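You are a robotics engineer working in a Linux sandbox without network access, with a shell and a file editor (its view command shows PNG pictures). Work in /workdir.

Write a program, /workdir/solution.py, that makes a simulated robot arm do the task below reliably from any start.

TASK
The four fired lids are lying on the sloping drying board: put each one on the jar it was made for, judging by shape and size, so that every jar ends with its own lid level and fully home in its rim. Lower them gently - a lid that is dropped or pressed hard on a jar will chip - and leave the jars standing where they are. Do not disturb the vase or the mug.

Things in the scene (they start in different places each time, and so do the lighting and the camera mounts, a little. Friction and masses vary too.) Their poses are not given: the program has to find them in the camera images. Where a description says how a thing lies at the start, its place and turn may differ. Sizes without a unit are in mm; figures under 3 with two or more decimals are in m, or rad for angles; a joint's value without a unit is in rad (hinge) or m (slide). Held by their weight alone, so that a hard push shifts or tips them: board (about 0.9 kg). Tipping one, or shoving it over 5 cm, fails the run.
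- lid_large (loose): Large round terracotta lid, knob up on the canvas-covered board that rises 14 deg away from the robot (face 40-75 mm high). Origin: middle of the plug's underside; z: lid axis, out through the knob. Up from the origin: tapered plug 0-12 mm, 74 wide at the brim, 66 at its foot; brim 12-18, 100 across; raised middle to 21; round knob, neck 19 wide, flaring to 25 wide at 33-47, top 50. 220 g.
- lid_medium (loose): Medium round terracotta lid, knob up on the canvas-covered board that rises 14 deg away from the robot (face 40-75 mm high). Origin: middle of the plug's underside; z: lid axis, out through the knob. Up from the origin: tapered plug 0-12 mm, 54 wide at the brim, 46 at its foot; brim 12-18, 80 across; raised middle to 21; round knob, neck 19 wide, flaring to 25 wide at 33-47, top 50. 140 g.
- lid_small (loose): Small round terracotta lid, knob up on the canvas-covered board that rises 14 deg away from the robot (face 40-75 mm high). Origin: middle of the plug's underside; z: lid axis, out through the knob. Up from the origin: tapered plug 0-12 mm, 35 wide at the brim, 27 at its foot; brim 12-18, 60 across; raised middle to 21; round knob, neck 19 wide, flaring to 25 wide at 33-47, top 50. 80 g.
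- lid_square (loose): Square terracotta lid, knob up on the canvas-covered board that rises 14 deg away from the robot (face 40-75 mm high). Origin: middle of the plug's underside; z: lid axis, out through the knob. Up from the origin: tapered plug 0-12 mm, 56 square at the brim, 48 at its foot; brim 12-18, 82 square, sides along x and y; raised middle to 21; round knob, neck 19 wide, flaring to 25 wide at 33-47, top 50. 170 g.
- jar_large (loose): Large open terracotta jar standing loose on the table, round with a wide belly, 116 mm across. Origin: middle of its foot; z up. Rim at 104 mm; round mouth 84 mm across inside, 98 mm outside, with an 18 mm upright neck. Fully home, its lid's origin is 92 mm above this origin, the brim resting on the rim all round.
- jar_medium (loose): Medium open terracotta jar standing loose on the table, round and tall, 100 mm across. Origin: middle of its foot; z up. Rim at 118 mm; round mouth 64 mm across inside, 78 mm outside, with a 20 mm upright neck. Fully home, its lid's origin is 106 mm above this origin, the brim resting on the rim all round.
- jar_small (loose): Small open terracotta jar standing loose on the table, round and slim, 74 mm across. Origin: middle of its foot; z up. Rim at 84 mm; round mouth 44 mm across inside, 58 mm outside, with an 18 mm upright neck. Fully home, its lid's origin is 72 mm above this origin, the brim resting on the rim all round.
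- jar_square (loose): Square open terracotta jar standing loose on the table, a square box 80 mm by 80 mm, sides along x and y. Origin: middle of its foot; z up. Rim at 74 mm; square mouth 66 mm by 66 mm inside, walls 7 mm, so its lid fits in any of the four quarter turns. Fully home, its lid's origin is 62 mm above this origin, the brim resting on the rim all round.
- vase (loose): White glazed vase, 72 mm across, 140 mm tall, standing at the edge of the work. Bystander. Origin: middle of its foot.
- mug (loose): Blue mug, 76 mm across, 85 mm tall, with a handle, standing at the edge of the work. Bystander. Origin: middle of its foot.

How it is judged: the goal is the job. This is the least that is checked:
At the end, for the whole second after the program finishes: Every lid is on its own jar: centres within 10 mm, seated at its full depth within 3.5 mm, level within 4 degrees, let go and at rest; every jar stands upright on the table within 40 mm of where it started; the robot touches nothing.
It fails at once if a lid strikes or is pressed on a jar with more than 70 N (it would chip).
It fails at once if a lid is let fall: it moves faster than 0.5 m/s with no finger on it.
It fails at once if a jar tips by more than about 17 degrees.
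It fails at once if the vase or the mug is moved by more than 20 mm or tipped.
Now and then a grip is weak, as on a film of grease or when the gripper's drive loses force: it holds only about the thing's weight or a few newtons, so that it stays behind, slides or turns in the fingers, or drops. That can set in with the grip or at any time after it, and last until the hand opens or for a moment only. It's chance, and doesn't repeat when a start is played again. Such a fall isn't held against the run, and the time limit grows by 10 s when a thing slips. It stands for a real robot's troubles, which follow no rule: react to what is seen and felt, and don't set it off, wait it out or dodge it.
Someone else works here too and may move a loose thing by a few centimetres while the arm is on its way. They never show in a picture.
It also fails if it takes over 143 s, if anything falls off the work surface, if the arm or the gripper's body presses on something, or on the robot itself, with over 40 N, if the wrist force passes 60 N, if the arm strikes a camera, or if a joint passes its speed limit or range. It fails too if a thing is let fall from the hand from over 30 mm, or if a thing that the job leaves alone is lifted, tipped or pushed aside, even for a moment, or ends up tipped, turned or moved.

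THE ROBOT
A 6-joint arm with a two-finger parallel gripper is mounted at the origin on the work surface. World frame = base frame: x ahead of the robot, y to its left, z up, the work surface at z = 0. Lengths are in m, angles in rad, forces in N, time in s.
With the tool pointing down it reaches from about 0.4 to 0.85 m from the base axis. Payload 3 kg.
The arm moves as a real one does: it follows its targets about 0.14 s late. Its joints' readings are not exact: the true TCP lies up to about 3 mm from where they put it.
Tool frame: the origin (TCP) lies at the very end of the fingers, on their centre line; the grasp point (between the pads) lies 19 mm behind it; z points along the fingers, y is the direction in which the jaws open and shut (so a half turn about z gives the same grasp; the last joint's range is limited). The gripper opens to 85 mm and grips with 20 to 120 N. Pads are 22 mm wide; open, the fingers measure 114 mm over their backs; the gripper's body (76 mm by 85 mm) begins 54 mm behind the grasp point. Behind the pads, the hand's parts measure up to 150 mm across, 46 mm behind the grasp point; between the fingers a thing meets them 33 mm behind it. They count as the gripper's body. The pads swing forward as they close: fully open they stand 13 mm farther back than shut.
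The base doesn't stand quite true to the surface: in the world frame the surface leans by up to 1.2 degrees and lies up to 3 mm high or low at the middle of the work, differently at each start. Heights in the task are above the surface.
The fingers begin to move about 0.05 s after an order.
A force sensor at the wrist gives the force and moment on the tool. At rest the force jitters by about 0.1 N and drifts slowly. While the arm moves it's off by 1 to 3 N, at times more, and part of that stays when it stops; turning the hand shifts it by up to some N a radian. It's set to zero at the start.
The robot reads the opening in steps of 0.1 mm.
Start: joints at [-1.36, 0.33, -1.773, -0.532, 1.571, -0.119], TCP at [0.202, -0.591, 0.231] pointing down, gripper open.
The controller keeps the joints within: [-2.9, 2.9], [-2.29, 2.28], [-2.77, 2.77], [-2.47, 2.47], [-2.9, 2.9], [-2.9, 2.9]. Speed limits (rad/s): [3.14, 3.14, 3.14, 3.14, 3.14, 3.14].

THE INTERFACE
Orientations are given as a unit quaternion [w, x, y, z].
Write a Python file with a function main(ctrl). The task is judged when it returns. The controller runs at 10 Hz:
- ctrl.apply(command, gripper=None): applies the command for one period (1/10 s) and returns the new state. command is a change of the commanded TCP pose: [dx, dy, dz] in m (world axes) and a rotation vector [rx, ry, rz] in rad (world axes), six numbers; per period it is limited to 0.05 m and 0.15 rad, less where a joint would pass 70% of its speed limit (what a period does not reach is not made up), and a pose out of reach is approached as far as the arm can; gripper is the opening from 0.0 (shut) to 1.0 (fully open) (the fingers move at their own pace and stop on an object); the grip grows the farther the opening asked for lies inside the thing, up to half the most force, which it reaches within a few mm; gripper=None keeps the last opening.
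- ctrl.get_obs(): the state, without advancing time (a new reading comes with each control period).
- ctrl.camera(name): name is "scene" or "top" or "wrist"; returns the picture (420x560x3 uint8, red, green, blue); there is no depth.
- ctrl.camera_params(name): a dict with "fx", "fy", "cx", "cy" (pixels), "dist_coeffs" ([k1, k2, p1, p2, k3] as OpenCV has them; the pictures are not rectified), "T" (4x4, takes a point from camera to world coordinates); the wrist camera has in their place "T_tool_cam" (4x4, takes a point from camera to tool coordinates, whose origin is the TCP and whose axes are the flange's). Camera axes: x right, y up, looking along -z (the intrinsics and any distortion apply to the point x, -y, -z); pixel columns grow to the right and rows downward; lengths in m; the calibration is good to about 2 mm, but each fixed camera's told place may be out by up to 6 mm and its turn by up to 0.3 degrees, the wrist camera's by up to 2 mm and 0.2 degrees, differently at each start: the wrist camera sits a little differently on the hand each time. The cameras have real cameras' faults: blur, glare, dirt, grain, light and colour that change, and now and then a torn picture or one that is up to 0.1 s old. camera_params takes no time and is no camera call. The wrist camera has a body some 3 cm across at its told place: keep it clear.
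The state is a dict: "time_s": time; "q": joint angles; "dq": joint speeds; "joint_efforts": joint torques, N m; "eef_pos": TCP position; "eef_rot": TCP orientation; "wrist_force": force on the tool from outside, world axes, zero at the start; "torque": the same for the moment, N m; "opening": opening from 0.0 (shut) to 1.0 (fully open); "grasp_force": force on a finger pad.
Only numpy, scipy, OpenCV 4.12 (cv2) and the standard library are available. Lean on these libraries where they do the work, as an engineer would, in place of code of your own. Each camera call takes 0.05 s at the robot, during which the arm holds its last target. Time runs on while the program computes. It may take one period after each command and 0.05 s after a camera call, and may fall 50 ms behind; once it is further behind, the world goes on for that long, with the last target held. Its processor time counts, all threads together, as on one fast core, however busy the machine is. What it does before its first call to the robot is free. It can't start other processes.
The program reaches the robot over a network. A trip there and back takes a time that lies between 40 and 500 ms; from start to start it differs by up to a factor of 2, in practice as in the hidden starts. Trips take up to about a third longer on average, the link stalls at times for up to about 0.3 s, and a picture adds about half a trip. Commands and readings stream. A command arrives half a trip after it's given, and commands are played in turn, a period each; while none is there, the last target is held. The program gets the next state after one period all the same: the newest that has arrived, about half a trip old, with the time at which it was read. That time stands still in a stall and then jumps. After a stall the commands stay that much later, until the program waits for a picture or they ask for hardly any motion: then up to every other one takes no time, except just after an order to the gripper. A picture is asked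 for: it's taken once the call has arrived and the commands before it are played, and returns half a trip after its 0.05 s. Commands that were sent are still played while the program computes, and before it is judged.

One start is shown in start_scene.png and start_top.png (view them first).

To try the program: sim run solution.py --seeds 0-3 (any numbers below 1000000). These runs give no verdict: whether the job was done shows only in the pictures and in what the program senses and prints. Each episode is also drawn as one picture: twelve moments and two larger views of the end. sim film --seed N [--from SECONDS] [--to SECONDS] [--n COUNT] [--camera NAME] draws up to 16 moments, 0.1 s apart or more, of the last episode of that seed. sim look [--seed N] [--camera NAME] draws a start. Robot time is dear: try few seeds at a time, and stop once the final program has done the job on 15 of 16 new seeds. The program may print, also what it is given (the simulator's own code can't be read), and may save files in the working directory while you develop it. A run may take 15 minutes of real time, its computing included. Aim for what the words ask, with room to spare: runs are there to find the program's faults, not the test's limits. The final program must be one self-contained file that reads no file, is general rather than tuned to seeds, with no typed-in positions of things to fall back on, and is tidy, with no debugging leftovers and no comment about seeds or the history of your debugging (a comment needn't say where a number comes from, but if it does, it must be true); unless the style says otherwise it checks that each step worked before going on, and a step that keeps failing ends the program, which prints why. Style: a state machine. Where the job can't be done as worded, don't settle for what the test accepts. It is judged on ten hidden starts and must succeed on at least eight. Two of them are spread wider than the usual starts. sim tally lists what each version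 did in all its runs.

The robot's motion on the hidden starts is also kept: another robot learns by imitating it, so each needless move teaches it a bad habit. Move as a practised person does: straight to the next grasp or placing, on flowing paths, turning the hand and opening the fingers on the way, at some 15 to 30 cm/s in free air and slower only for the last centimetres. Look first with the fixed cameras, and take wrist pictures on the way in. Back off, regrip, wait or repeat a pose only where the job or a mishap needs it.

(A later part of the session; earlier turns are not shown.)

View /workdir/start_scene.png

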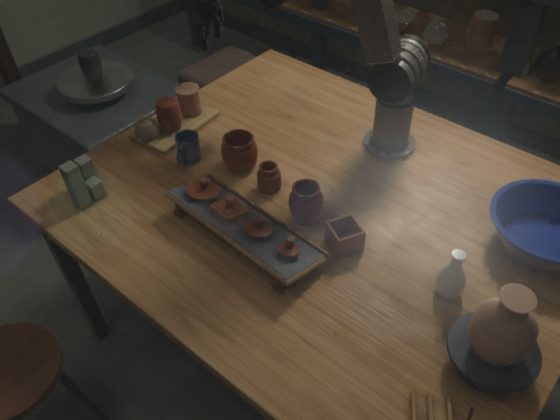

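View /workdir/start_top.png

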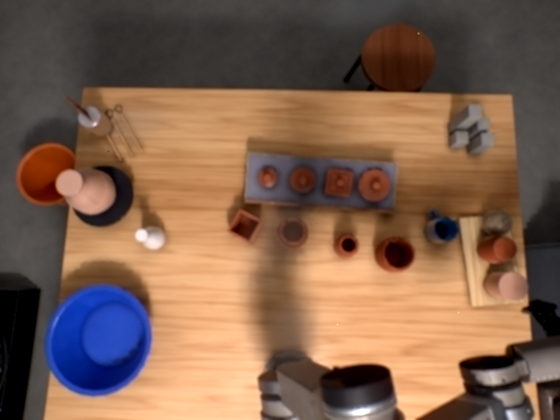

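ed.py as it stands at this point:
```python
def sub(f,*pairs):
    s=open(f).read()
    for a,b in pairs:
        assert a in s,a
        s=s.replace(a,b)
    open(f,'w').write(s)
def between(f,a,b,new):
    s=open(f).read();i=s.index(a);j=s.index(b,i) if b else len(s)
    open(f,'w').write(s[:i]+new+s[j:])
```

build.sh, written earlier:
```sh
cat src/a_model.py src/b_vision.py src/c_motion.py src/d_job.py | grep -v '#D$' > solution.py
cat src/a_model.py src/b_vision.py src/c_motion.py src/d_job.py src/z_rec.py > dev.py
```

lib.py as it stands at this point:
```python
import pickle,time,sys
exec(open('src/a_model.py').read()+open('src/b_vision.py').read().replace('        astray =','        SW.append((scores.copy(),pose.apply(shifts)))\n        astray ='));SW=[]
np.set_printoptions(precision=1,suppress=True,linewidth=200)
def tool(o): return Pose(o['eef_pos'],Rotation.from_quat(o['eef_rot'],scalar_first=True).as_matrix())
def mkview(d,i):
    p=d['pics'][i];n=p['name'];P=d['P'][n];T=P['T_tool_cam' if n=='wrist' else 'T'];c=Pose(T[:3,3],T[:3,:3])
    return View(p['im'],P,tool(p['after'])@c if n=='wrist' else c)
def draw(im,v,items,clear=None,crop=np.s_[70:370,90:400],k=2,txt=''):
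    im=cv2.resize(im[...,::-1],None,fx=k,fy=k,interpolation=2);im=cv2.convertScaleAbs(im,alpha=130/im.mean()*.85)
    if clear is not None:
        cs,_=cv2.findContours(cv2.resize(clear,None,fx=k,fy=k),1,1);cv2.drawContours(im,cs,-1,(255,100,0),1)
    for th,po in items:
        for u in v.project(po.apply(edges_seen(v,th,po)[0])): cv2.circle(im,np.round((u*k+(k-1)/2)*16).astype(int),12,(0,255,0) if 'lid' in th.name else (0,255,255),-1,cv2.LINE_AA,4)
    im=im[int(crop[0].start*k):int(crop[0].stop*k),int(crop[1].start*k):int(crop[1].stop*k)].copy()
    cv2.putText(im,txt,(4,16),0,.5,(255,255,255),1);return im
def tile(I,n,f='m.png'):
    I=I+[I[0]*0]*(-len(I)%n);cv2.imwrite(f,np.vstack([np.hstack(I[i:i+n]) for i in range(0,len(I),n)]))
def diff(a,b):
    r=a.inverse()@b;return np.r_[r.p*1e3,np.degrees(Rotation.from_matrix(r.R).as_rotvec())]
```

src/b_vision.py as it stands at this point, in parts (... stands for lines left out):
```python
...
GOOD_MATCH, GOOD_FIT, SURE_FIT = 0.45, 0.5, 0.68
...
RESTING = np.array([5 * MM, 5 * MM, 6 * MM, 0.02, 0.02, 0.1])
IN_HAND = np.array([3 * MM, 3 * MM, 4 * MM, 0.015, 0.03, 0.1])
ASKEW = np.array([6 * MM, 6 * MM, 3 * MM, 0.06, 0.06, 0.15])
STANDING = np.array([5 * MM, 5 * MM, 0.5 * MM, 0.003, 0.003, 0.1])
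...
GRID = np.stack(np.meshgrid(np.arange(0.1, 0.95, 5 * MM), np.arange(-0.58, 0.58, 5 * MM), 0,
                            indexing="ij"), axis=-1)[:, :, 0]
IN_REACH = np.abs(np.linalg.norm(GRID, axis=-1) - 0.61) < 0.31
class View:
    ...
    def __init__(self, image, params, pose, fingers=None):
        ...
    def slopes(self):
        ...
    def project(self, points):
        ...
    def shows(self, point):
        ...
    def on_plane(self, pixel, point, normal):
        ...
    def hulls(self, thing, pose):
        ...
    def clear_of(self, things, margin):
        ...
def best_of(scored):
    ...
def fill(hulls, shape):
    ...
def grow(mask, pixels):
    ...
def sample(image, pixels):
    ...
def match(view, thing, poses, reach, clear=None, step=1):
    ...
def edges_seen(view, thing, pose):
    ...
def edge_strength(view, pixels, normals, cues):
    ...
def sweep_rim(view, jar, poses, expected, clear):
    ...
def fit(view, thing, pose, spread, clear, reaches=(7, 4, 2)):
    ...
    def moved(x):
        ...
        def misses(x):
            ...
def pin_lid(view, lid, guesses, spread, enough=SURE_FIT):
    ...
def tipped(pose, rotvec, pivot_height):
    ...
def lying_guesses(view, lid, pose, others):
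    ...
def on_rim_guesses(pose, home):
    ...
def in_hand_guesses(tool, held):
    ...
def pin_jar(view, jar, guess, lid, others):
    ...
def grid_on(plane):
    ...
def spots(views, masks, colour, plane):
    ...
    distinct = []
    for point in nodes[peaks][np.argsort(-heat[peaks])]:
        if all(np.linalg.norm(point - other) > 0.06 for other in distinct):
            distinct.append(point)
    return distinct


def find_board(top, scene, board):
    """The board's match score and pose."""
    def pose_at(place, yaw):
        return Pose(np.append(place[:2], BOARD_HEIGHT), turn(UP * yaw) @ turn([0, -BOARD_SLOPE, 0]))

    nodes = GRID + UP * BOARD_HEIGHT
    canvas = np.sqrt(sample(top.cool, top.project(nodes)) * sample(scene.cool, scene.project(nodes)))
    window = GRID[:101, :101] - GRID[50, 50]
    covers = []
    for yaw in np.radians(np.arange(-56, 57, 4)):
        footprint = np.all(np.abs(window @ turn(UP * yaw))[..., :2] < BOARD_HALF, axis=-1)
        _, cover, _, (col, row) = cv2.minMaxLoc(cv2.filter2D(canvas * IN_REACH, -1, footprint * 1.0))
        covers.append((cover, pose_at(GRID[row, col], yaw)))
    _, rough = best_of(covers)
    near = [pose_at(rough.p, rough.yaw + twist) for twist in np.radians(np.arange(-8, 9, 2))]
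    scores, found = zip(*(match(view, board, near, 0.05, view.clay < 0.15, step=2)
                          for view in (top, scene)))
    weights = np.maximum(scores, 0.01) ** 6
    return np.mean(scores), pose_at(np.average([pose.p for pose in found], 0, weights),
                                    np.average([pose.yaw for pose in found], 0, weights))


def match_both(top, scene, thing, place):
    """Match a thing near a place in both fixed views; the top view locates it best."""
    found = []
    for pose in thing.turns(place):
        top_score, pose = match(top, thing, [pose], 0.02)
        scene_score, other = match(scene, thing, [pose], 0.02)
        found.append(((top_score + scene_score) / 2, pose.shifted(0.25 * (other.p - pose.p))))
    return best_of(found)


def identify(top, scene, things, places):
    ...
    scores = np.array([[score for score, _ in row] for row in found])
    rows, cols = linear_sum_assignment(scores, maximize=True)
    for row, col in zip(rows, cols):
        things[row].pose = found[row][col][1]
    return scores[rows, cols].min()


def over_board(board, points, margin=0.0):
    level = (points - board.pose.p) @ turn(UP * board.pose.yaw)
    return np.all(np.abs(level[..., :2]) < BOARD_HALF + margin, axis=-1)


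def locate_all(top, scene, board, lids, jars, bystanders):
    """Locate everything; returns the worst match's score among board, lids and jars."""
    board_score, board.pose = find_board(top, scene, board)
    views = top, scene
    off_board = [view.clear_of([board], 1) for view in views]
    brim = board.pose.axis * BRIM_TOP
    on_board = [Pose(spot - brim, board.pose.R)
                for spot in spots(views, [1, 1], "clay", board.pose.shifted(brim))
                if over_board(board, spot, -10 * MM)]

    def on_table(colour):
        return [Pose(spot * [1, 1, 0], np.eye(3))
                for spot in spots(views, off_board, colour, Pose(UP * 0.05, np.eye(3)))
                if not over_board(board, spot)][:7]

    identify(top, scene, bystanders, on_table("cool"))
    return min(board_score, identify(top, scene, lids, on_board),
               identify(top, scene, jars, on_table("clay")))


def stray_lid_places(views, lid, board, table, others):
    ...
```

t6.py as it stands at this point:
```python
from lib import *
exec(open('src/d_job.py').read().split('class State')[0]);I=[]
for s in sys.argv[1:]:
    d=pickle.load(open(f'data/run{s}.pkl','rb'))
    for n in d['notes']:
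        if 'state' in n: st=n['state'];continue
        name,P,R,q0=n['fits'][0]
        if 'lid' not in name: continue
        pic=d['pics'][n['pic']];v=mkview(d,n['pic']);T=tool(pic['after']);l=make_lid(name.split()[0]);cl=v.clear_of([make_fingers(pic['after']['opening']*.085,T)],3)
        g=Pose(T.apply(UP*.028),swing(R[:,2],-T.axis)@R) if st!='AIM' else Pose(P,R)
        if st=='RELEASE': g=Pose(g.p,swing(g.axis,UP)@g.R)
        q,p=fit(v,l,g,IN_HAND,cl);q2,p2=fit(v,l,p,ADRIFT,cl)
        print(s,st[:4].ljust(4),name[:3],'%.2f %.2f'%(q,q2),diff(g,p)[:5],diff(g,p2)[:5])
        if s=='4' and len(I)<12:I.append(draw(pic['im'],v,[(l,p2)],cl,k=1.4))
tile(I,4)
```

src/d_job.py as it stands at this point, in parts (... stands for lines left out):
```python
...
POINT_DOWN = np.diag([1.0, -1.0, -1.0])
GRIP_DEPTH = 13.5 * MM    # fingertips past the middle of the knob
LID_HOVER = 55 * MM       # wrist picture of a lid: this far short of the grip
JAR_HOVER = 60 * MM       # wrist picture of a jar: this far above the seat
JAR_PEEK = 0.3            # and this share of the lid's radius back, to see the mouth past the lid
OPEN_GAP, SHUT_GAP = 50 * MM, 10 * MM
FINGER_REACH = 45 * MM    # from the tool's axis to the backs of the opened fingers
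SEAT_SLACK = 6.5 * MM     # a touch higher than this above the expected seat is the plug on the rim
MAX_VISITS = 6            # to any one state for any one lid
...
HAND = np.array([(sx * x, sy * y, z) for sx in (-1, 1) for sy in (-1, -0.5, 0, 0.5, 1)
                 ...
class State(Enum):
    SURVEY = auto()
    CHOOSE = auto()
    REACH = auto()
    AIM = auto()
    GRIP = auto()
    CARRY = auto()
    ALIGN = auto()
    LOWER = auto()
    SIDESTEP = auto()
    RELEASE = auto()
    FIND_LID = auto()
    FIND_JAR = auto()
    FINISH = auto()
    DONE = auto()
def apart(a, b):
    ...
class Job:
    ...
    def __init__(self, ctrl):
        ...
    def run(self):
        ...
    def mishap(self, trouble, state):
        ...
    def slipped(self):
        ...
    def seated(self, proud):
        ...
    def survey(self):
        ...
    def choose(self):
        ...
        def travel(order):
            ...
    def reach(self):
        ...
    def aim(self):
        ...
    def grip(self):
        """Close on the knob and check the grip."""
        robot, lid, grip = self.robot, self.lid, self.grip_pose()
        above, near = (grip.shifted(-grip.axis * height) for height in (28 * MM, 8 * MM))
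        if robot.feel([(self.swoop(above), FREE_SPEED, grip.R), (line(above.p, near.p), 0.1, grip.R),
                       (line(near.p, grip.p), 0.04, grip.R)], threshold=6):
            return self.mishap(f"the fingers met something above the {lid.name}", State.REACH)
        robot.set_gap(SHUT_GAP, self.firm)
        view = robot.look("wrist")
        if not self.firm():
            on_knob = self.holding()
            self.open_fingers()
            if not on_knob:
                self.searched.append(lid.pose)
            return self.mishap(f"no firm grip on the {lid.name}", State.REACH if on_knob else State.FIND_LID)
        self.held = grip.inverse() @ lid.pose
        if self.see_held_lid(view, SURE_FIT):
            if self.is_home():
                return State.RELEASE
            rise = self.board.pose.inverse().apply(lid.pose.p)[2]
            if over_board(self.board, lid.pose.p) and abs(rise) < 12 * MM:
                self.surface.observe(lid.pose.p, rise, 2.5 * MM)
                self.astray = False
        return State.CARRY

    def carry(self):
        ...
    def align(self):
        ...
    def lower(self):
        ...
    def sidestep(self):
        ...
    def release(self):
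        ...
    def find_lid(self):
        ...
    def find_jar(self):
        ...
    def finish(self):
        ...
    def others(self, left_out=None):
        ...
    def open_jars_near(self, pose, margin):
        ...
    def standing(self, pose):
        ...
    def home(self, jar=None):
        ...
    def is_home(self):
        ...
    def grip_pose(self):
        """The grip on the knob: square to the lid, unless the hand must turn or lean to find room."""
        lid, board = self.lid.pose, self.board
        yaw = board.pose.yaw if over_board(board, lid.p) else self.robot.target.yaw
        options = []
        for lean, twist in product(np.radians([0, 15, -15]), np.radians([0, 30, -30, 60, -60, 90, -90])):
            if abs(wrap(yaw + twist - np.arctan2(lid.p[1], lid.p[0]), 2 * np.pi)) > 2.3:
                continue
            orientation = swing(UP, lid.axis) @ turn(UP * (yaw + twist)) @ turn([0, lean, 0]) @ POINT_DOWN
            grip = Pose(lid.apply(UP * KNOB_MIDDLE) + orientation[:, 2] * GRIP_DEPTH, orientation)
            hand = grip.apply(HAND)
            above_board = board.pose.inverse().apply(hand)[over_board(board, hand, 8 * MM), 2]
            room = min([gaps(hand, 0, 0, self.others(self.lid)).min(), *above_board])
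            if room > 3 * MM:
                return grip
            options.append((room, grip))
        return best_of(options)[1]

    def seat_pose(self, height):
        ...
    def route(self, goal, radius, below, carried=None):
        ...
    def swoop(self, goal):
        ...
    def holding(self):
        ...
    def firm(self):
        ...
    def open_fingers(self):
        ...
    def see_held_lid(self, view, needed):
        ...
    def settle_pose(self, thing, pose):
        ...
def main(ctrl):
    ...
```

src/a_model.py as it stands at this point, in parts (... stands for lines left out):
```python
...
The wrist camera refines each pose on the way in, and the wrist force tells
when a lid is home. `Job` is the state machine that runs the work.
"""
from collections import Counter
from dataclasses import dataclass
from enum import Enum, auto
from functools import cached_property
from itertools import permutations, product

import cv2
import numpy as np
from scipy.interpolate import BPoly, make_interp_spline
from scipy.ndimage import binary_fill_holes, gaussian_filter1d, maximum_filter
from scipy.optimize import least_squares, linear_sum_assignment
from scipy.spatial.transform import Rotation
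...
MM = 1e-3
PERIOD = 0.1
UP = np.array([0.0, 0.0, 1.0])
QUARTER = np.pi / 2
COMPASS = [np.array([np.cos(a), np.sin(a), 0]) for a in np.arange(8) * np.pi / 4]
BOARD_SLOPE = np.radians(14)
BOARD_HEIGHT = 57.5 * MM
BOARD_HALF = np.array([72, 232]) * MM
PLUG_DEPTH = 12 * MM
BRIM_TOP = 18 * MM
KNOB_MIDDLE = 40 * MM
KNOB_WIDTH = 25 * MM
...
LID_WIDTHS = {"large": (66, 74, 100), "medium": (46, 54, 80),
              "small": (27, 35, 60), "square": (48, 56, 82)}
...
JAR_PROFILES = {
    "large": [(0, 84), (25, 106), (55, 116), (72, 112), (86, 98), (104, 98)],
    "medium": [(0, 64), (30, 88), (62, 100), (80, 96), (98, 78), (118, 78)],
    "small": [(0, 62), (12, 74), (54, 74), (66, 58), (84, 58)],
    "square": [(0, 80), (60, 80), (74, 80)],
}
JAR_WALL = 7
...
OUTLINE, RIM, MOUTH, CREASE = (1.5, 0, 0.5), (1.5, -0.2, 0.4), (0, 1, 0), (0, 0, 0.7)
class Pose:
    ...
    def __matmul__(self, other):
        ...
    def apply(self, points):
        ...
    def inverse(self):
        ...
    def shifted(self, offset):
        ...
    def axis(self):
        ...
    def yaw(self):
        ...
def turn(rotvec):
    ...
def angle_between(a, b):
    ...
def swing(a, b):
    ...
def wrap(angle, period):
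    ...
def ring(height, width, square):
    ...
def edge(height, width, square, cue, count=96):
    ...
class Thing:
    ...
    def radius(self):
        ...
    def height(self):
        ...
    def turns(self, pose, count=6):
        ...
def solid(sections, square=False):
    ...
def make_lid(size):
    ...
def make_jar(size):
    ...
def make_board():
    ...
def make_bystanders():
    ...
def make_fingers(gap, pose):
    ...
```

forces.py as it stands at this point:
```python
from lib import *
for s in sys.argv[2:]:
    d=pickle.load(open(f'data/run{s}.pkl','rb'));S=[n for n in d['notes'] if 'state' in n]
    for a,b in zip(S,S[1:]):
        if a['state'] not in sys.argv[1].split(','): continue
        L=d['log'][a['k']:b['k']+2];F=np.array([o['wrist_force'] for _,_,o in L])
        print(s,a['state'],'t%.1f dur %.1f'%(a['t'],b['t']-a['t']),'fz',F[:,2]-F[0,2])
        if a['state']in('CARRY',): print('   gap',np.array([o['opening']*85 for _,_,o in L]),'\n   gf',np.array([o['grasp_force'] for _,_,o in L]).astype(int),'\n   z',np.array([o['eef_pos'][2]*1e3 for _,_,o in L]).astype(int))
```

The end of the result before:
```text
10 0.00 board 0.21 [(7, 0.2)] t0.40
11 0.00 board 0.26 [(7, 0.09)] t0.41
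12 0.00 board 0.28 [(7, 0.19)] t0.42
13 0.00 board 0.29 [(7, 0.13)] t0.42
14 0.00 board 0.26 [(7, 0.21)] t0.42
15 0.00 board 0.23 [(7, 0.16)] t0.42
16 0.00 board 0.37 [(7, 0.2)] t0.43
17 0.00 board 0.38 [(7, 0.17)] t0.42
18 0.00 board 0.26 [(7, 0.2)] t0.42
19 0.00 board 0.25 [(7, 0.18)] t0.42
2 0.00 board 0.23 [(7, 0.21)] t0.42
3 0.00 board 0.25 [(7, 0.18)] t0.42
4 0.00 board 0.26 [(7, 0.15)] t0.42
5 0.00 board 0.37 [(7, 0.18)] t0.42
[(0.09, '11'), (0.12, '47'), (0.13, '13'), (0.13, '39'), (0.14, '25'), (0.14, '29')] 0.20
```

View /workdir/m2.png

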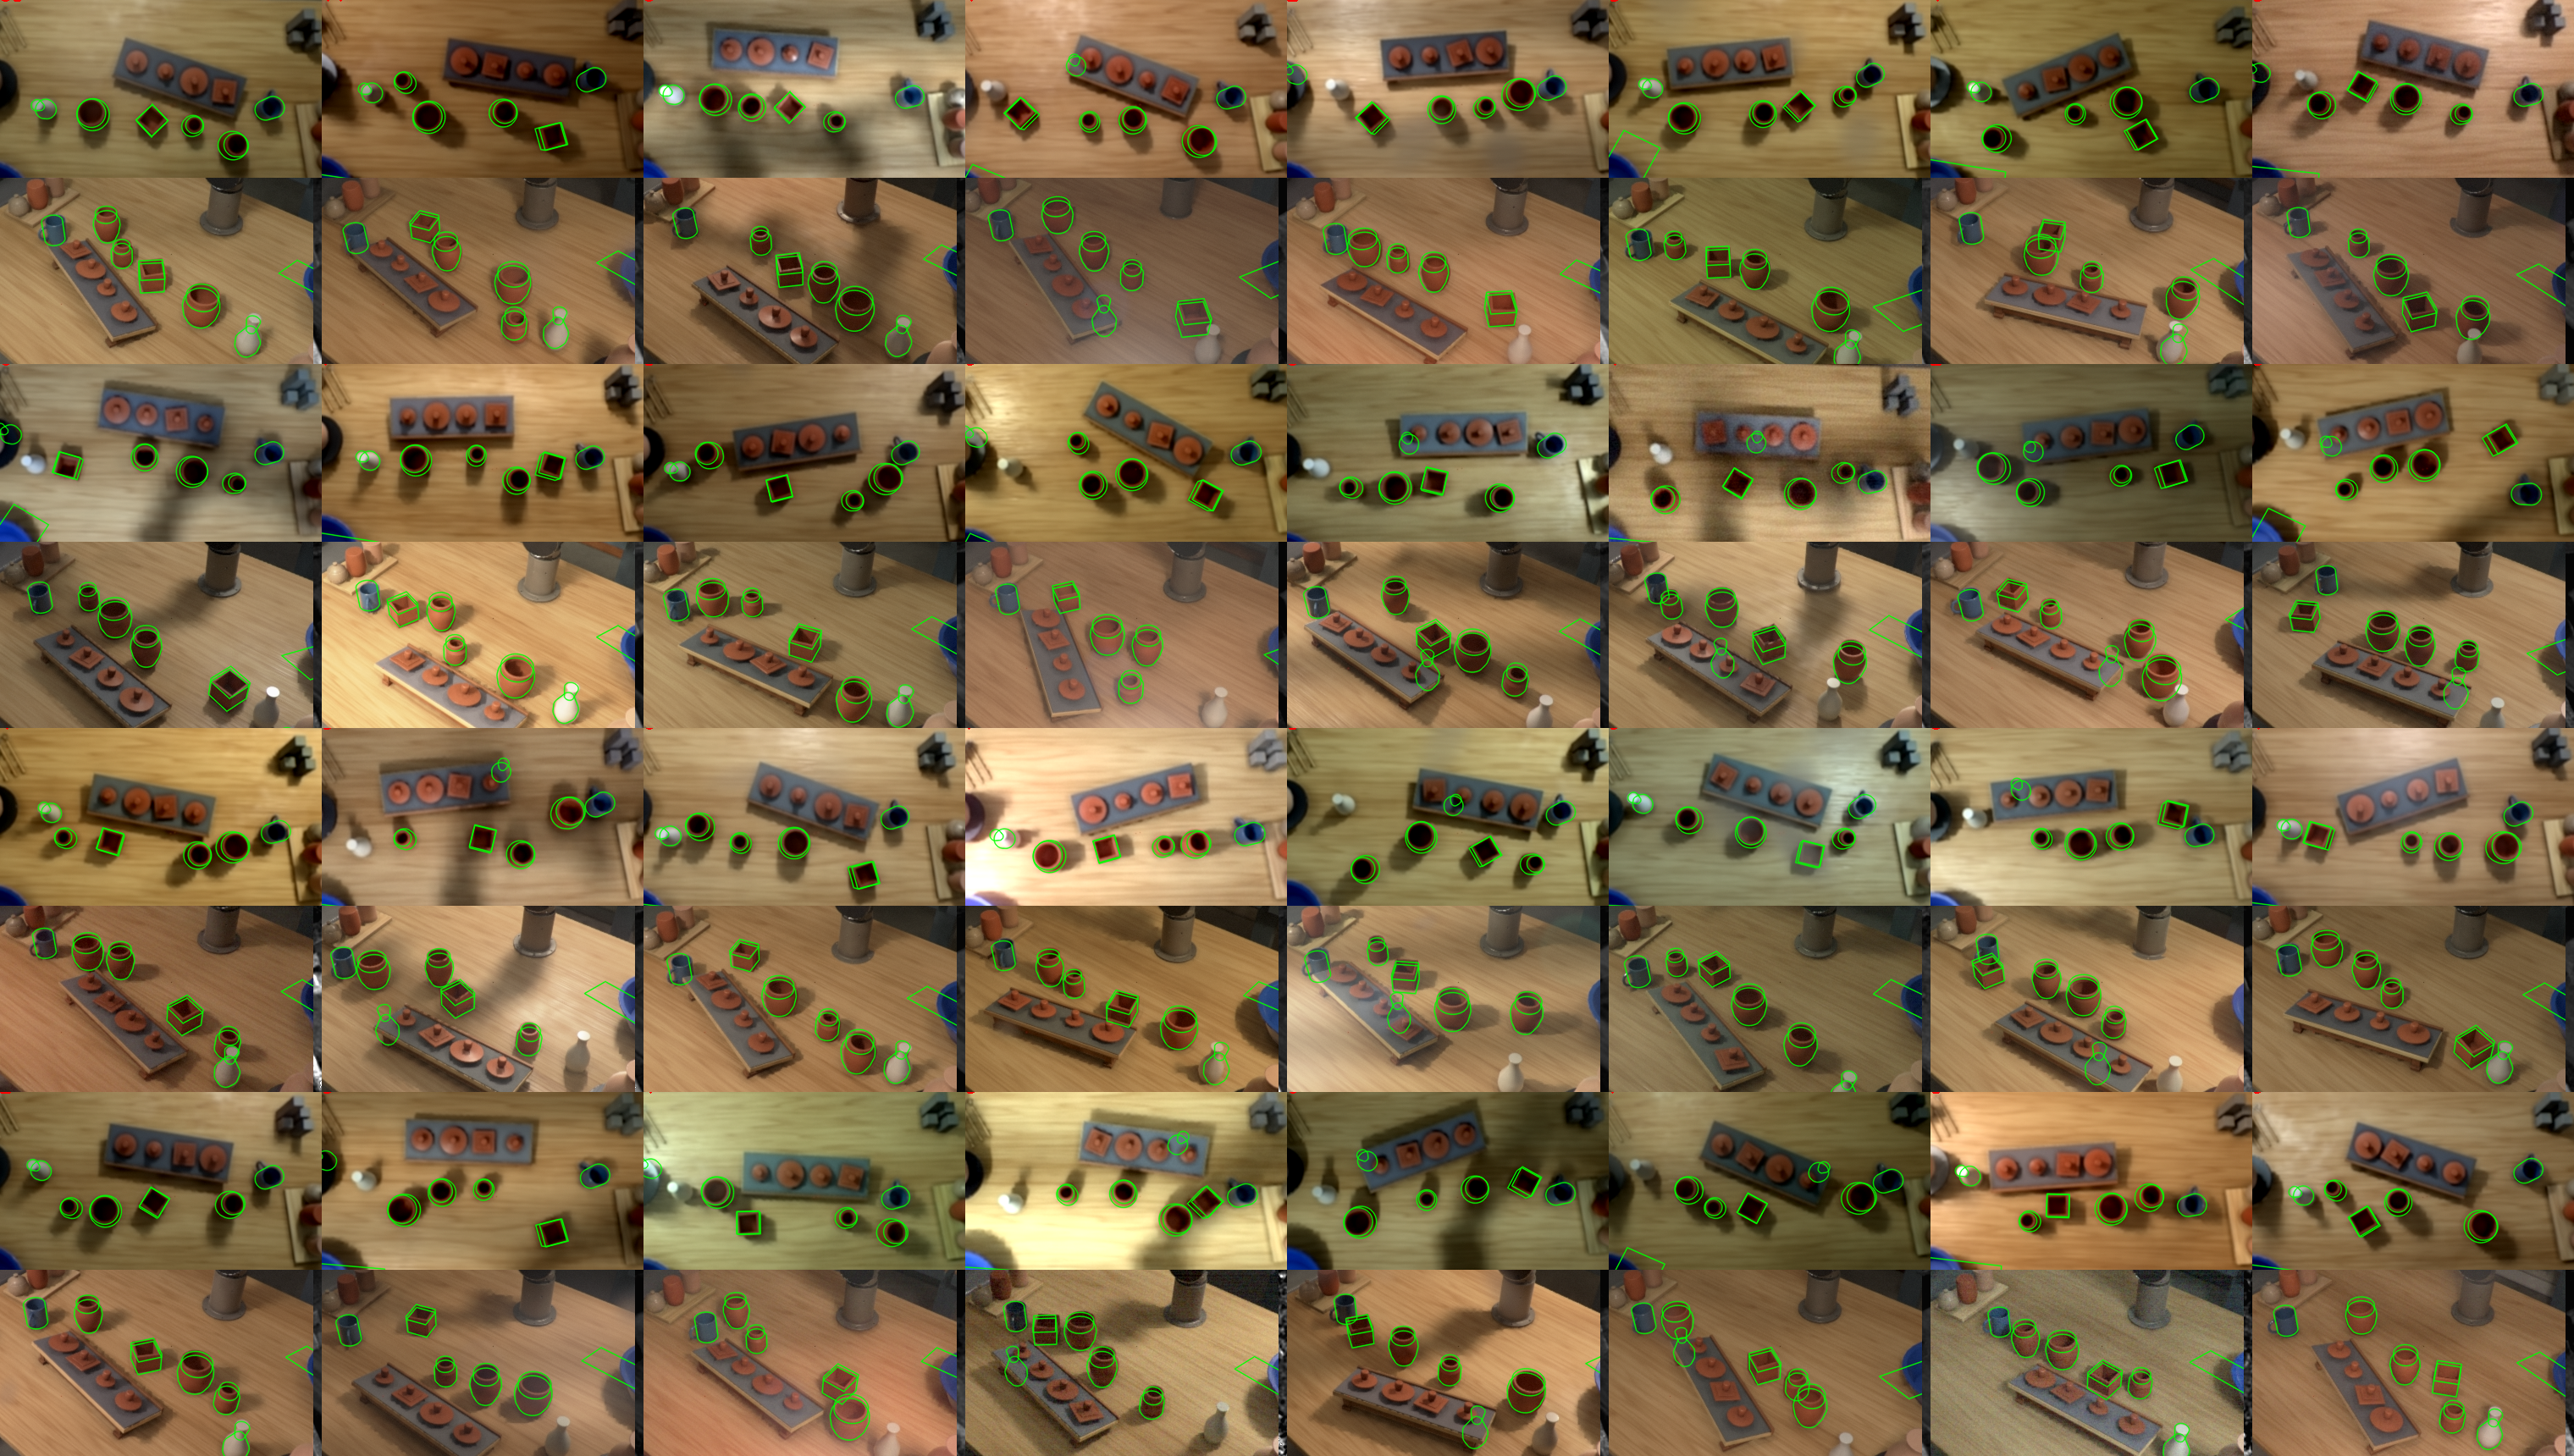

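```bash
cd /workdir; python3 - <<'E'
from ed import *
sub('src/b_vision.py',("        _, cover, _, (col, row) = cv2.minMaxLoc(cv2.filter2D(canvas * IN_REACH, -1, footprint * 1.0))\n","        covered = cv2.filter2D(canvas, -1, footprint * 1.0, borderType=cv2.BORDER_CONSTANT)\n        _, cover, _, (col, row) = cv2.minMaxLoc(covered)\n"),
("    window = GRID","    canvas = np.minimum(canvas, 0.25) * IN_REACH  # bright blue things count no more than grey\n    window = GRID"))
E
sh build.sh; OMP_NUM_THREADS=1 python3 t11.py
```

View /workdir/m2.png

```text
18 0.00 board 0.13 [(7, 0.2)] t0.40
114 0.00 board 0.69 [(7, 0.24)] t0.40
35 0.00 board 0.10 [(7, 0.23)] t0.40
37 0.00 board 0.34 [(7, 0.24)] t0.39
38 0.00 board 0.68 [(7, 0.2)] t0.39
39 0.00 board 0.66 [(7, 0.13)] t0.40
48 0.00 board 0.50 [(7, 0.2)] t0.40
11 0.72 board 0.75 [(4, 0.18), (7, 0.14)] t0.51
28 0.74 board 0.87 [(4, 0.15), (7, 0.18)] t0.51
21 0.75 board 0.75 [(4, 0.17), (7, 0.22)] t0.52
25 0.75 board 0.76 [(4, 0.18), (7, 0.13)] t0.52
24 0.75 board 0.89 [(4, 0.19), (7, 0.1)] t0.52
7 0.75 board 0.87 [(4, 0.2), (7, 0.18)] t0.53
34 0.76 board 0.88 [(4, 0.17), (7, 0.17)] t0.50
[(0.1, '24'), (0.13, '25'), (0.13, '39'), (0.14, '11'), (0.14, '13'), (0.14, '6')] 0.10
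```

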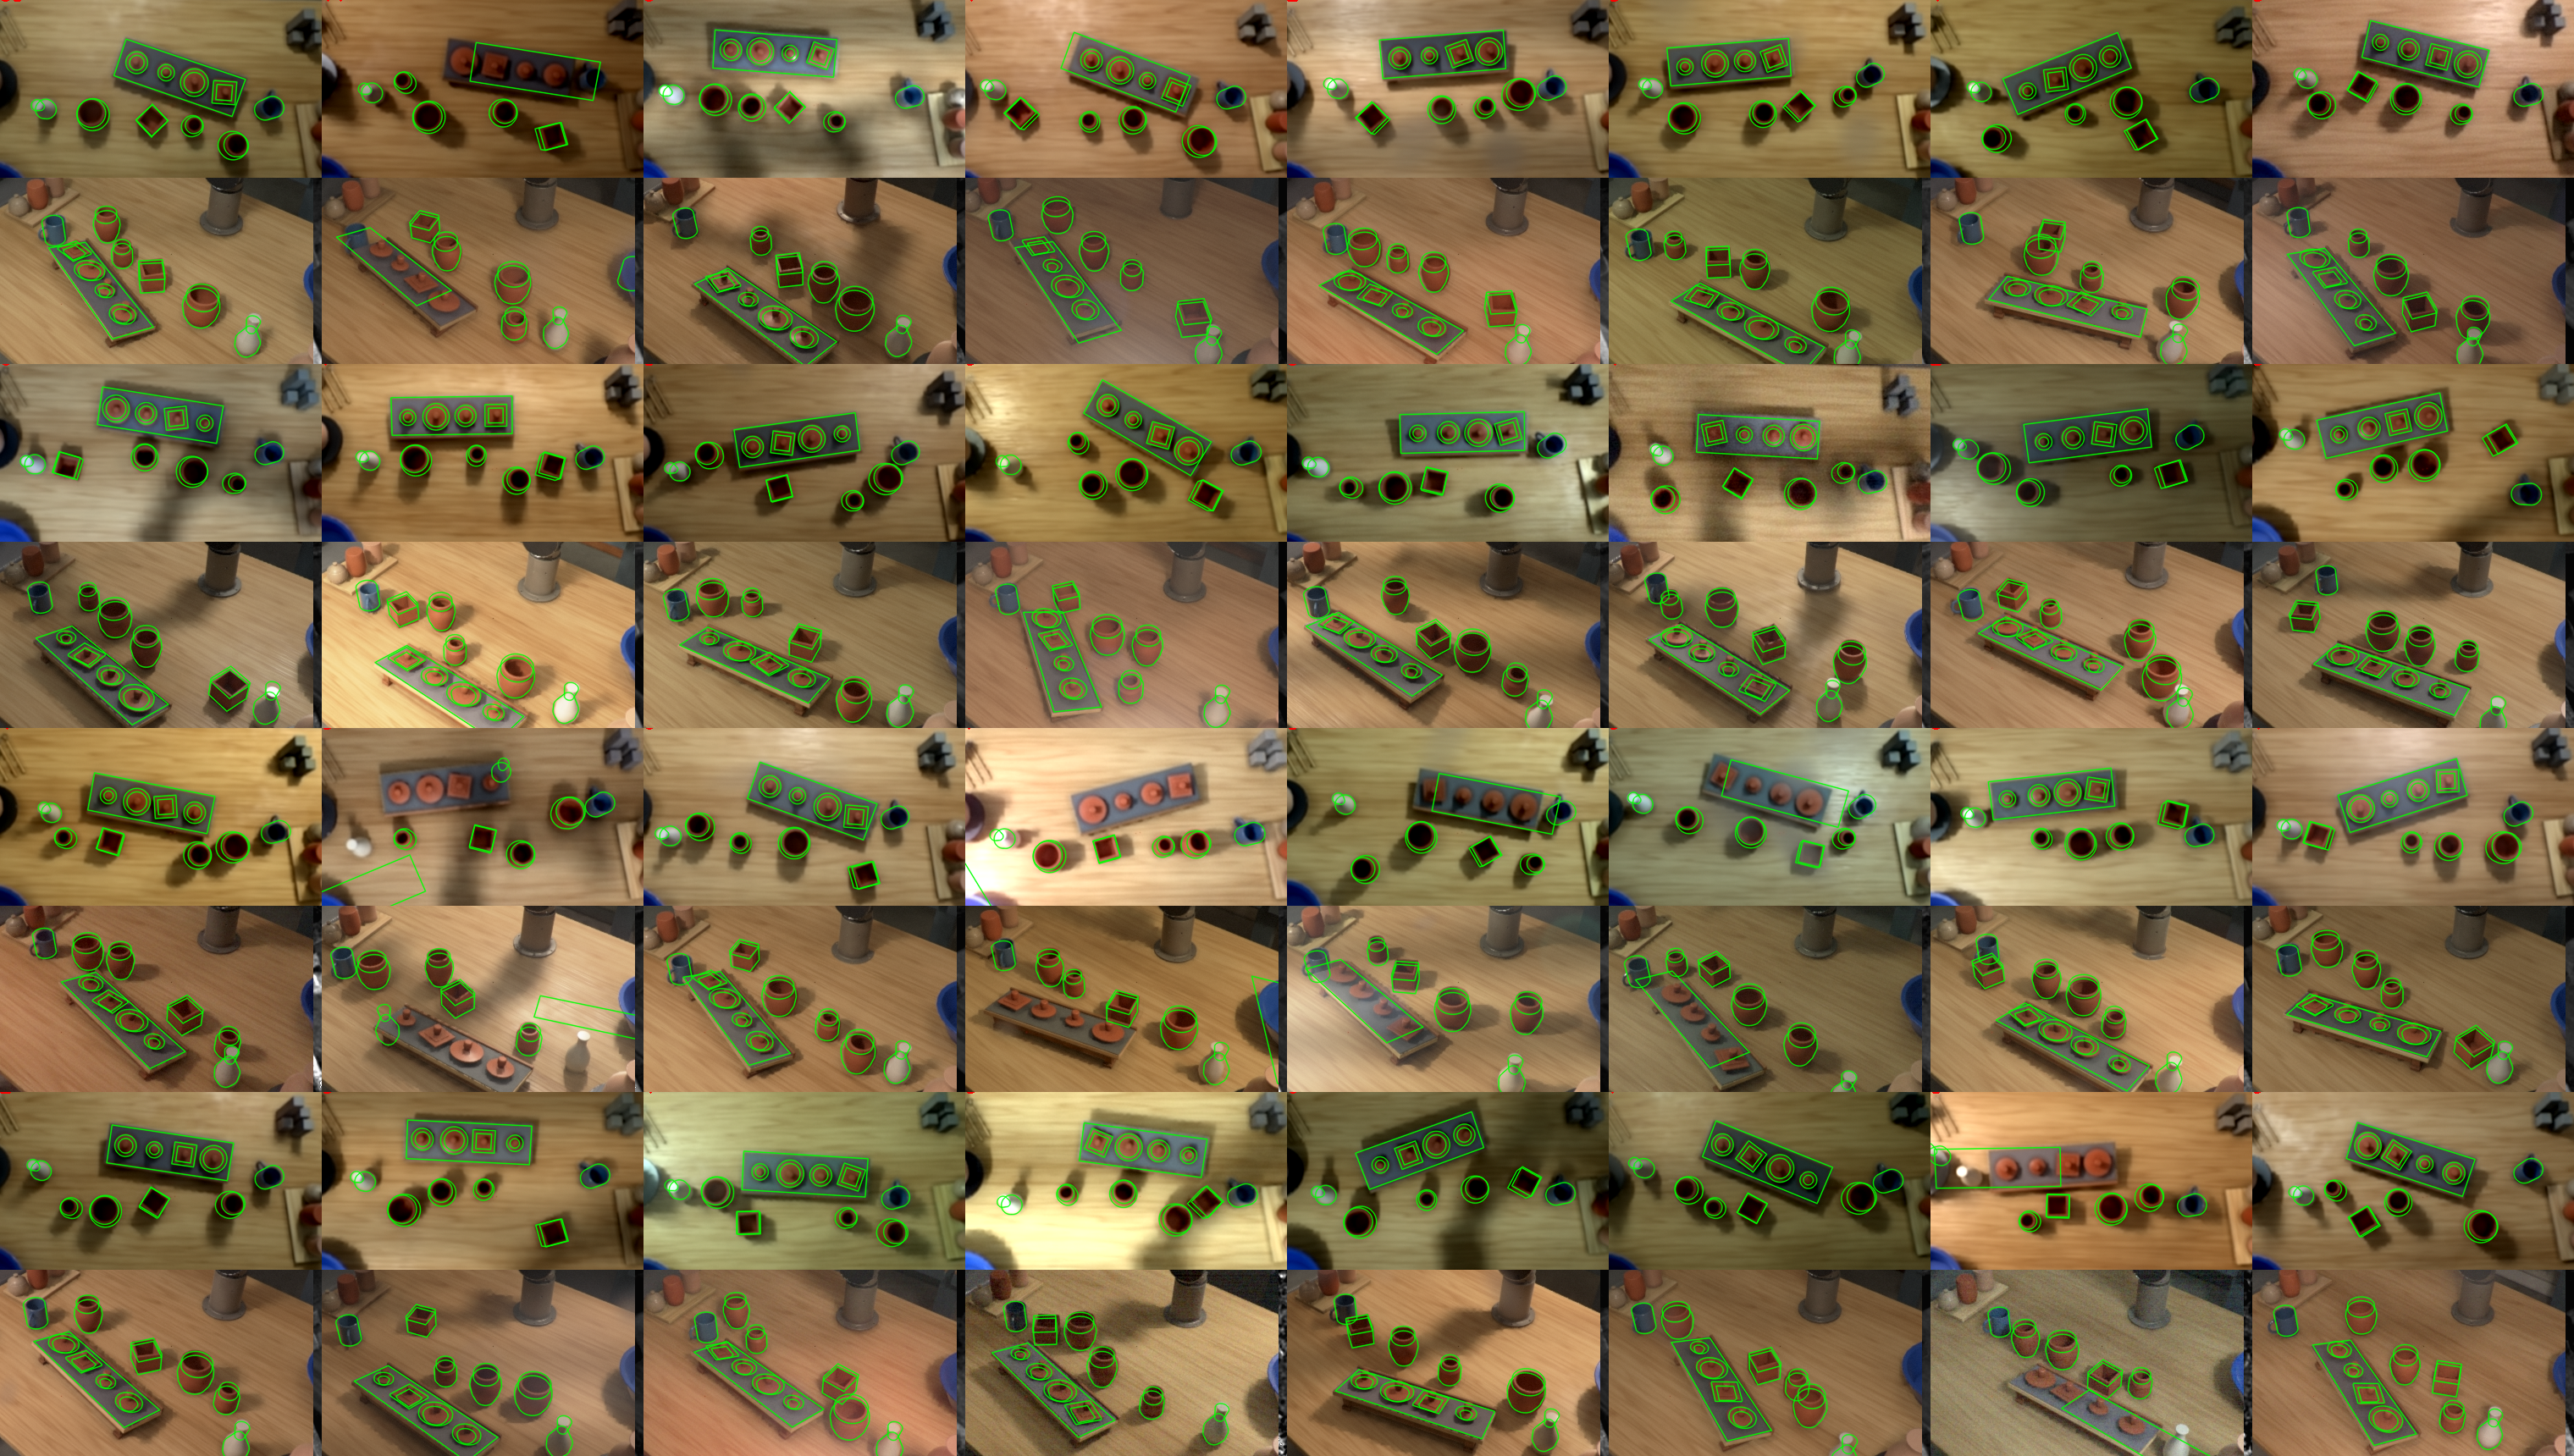

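```bash
cd /workdir; python3 - <<'E'
from ed import *
between('src/b_vision.py','def find_board','def match_both','''def find_board(top, scene, board):
    """The board's match score and pose: the row of four terracotta spots that has canvas round it."""
    def pose_at(place, yaw):
        return Pose(np.append(place[:2], BOARD_HEIGHT), turn(UP * yaw) @ turn([0, -BOARD_SLOPE, 0]))

    def matched(rough, twists):
        near = [pose_at(rough.p, rough.yaw + twist) for twist in np.radians(twists)]
        scores, found = zip(*(match(view, board, near, 0.04, view.clay < 0.12, step=2)
                              for view in (top, scene)))
        weights = np.maximum(scores, 0.01) ** 6
        return np.mean(scores), pose_at(np.average([pose.p for pose in found], 0, weights),
                                        np.average([pose.yaw for pose in found], 0, weights))

    points = spots([top, scene], [1, 1], "clay", Pose(UP * (BOARD_HEIGHT + BRIM_TOP), np.eye(3)))[:12]
    rows = []
    for right, left in combinations(sorted(points, key=lambda point: point[1]), 2):
        along = left - right
        pose = pose_at((left + right) / 2, np.arctan2(-along[0], along[1]))
        if 0.24 < np.linalg.norm(along) < 0.43 and over_board(pose, np.array(points)).sum() >= 4:
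            rows.append(matched(pose, [0]))
    return matched(best_of(rows)[1], np.arange(-8, 9, 2)) if rows else (0.0, None)


''')
sub('src/b_vision.py',("def over_board(board, points, margin=0.0):\n    level = (points - board.pose.p) @ turn(UP * board.pose.yaw)","def over_board(board_pose, points, margin=0.0):\n    level = (points - board_pose.p) @ turn(UP * board_pose.yaw)"),
("over_board(board, ","over_board(board.pose, "),("    views = top, scene\n","    if board_score < GOOD_MATCH:\n        return board_score\n    views = top, scene\n"),("spot)][:7]","spot)][:6]"))
sub('src/d_job.py',("over_board(self.board, ","over_board(self.board.pose, "),("lid, board = self.lid.pose, self.board\n","lid, board = self.lid.pose, self.board.pose\n"),("yaw = board.pose.yaw if","yaw = board.yaw if"),("above_board = board.pose.inverse()","above_board = board.inverse()"))
sub('src/a_model.py',("import permutations","import combinations, permutations"))
E
sh build.sh; OMP_NUM_THREADS=1 python3 t11.py
cat > t13.py <<'E'
from lib import *
for s in (6,7,18,19):
    d=pickle.load(open(f'data/run{s}.pkl','rb'));b=make_board();L=[make_lid(z) for z in LID_WIDTHS];J=[make_jar(z) for z in LID_WIDTHS];B=make_bystanders();locate_all(mkview(d,0),mkview(d,1),b,L,J,B);N={t.name:t for t in L+J}
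    for n in d['notes']:
        if 'fits' in n:
            name,P,R,q=n['fits'][0];N[name].pose=Pose(P,R)
            if 'lid' in name: l=N[name]
        elif n['state']=='FIND_LID':
            V=[mkview(d,n['pic']+k) for k in(1,2,3)];V[2].fingers=make_fingers(.05,tool(d['pics'][n['pic']+3]['after']))
            F=stray_lid_places(V,l,b,Pose(UP*0,np.eye(3)),[t for t in L+J+B if t is not l]);print(s,l.name,[(round(a,2),p.p.round(3).tolist()) for a,p in sorted(F,key=lambda e:-e[0])[:2]])
E
python3 t13.py
```

View /workdir/m2.png

```text
114 0.71 board 0.86 [(4, 0.04), (6, 0.24)] t0.47
11 0.72 board 0.78 [(4, 0.18), (6, 0.14)] t0.44
28 0.74 board 0.89 [(4, 0.15), (6, 0.18)] t0.46
48 0.75 board 0.89 [(4, 0.14), (6, 0.2)] t0.46
18 0.75 board 0.91 [(4, 0.07), (6, 0.2)] t0.42
25 0.75 board 0.83 [(4, 0.19), (6, 0.13)] t0.43
24 0.75 board 0.89 [(4, 0.19), (6, 0.1)] t0.46
7 0.75 board 0.88 [(4, 0.2), (6, 0.18)] t0.44
34 0.76 board 0.89 [(4, 0.17), (6, 0.17)] t0.46
6 0.76 board 0.89 [(4, 0.13), (6, 0.17)] t0.43
46 0.78 board 0.89 [(4, 0.17), (6, 0.24)] t0.44
2 0.78 board 0.90 [(4, 0.15), (6, 0.21)] t0.43
44 0.78 board 0.85 [(4, 0.2), (6, 0.15)] t0.45
35 0.79 board 0.88 [(4, 0.19), (6, 0.25)] t0.46
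[(0.04, '114'), (0.07, '18'), (0.1, '24'), (0.13, '25'), (0.13, '6'), (0.14, '11')] 0.78
6 square lid [(0.86, [0.623, -0.202, 0.056]), (0.53, [0.623, -0.198, 0.056])]
7 square lid [(0.88, [0.639, -0.132, 0.057]), (0.85, [0.626, -0.131, 0.054])]
18 medium lid [(1.12, [0.47, 0.16, 0.0]), (1.1, [0.471, 0.159, 0.0])]
18 small lid [(0.38, [0.414, 0.045, 0.0]), (0.09, [0.589, 0.133, 0.05])]
18 large lid [(0.65, [0.617, 0.132, 0.057]), (0.64, [0.619, 0.135, 0.058])]
18 square lid [(0.09, [0.399, -0.613, -0.0]), (0.02, [0.405, -0.607, -0.0])]
19 small lid [(0.83, [0.439, -0.03, 0.0]), (0.82, [0.439, -0.028, 0.0])]
19 square lid [(0.44, [0.285, 0.22, -0.0]), (0.35, [0.281, 0.22, -0.0])]
19 medium lid [(0.87, [0.429, -0.028, 0.0]), (0.56, [0.427, -0.021, 0.0])]
19 large lid [(0, [0.085, 0.504, -0.0]), (0, [0.215, 0.583, -0.0])]
```

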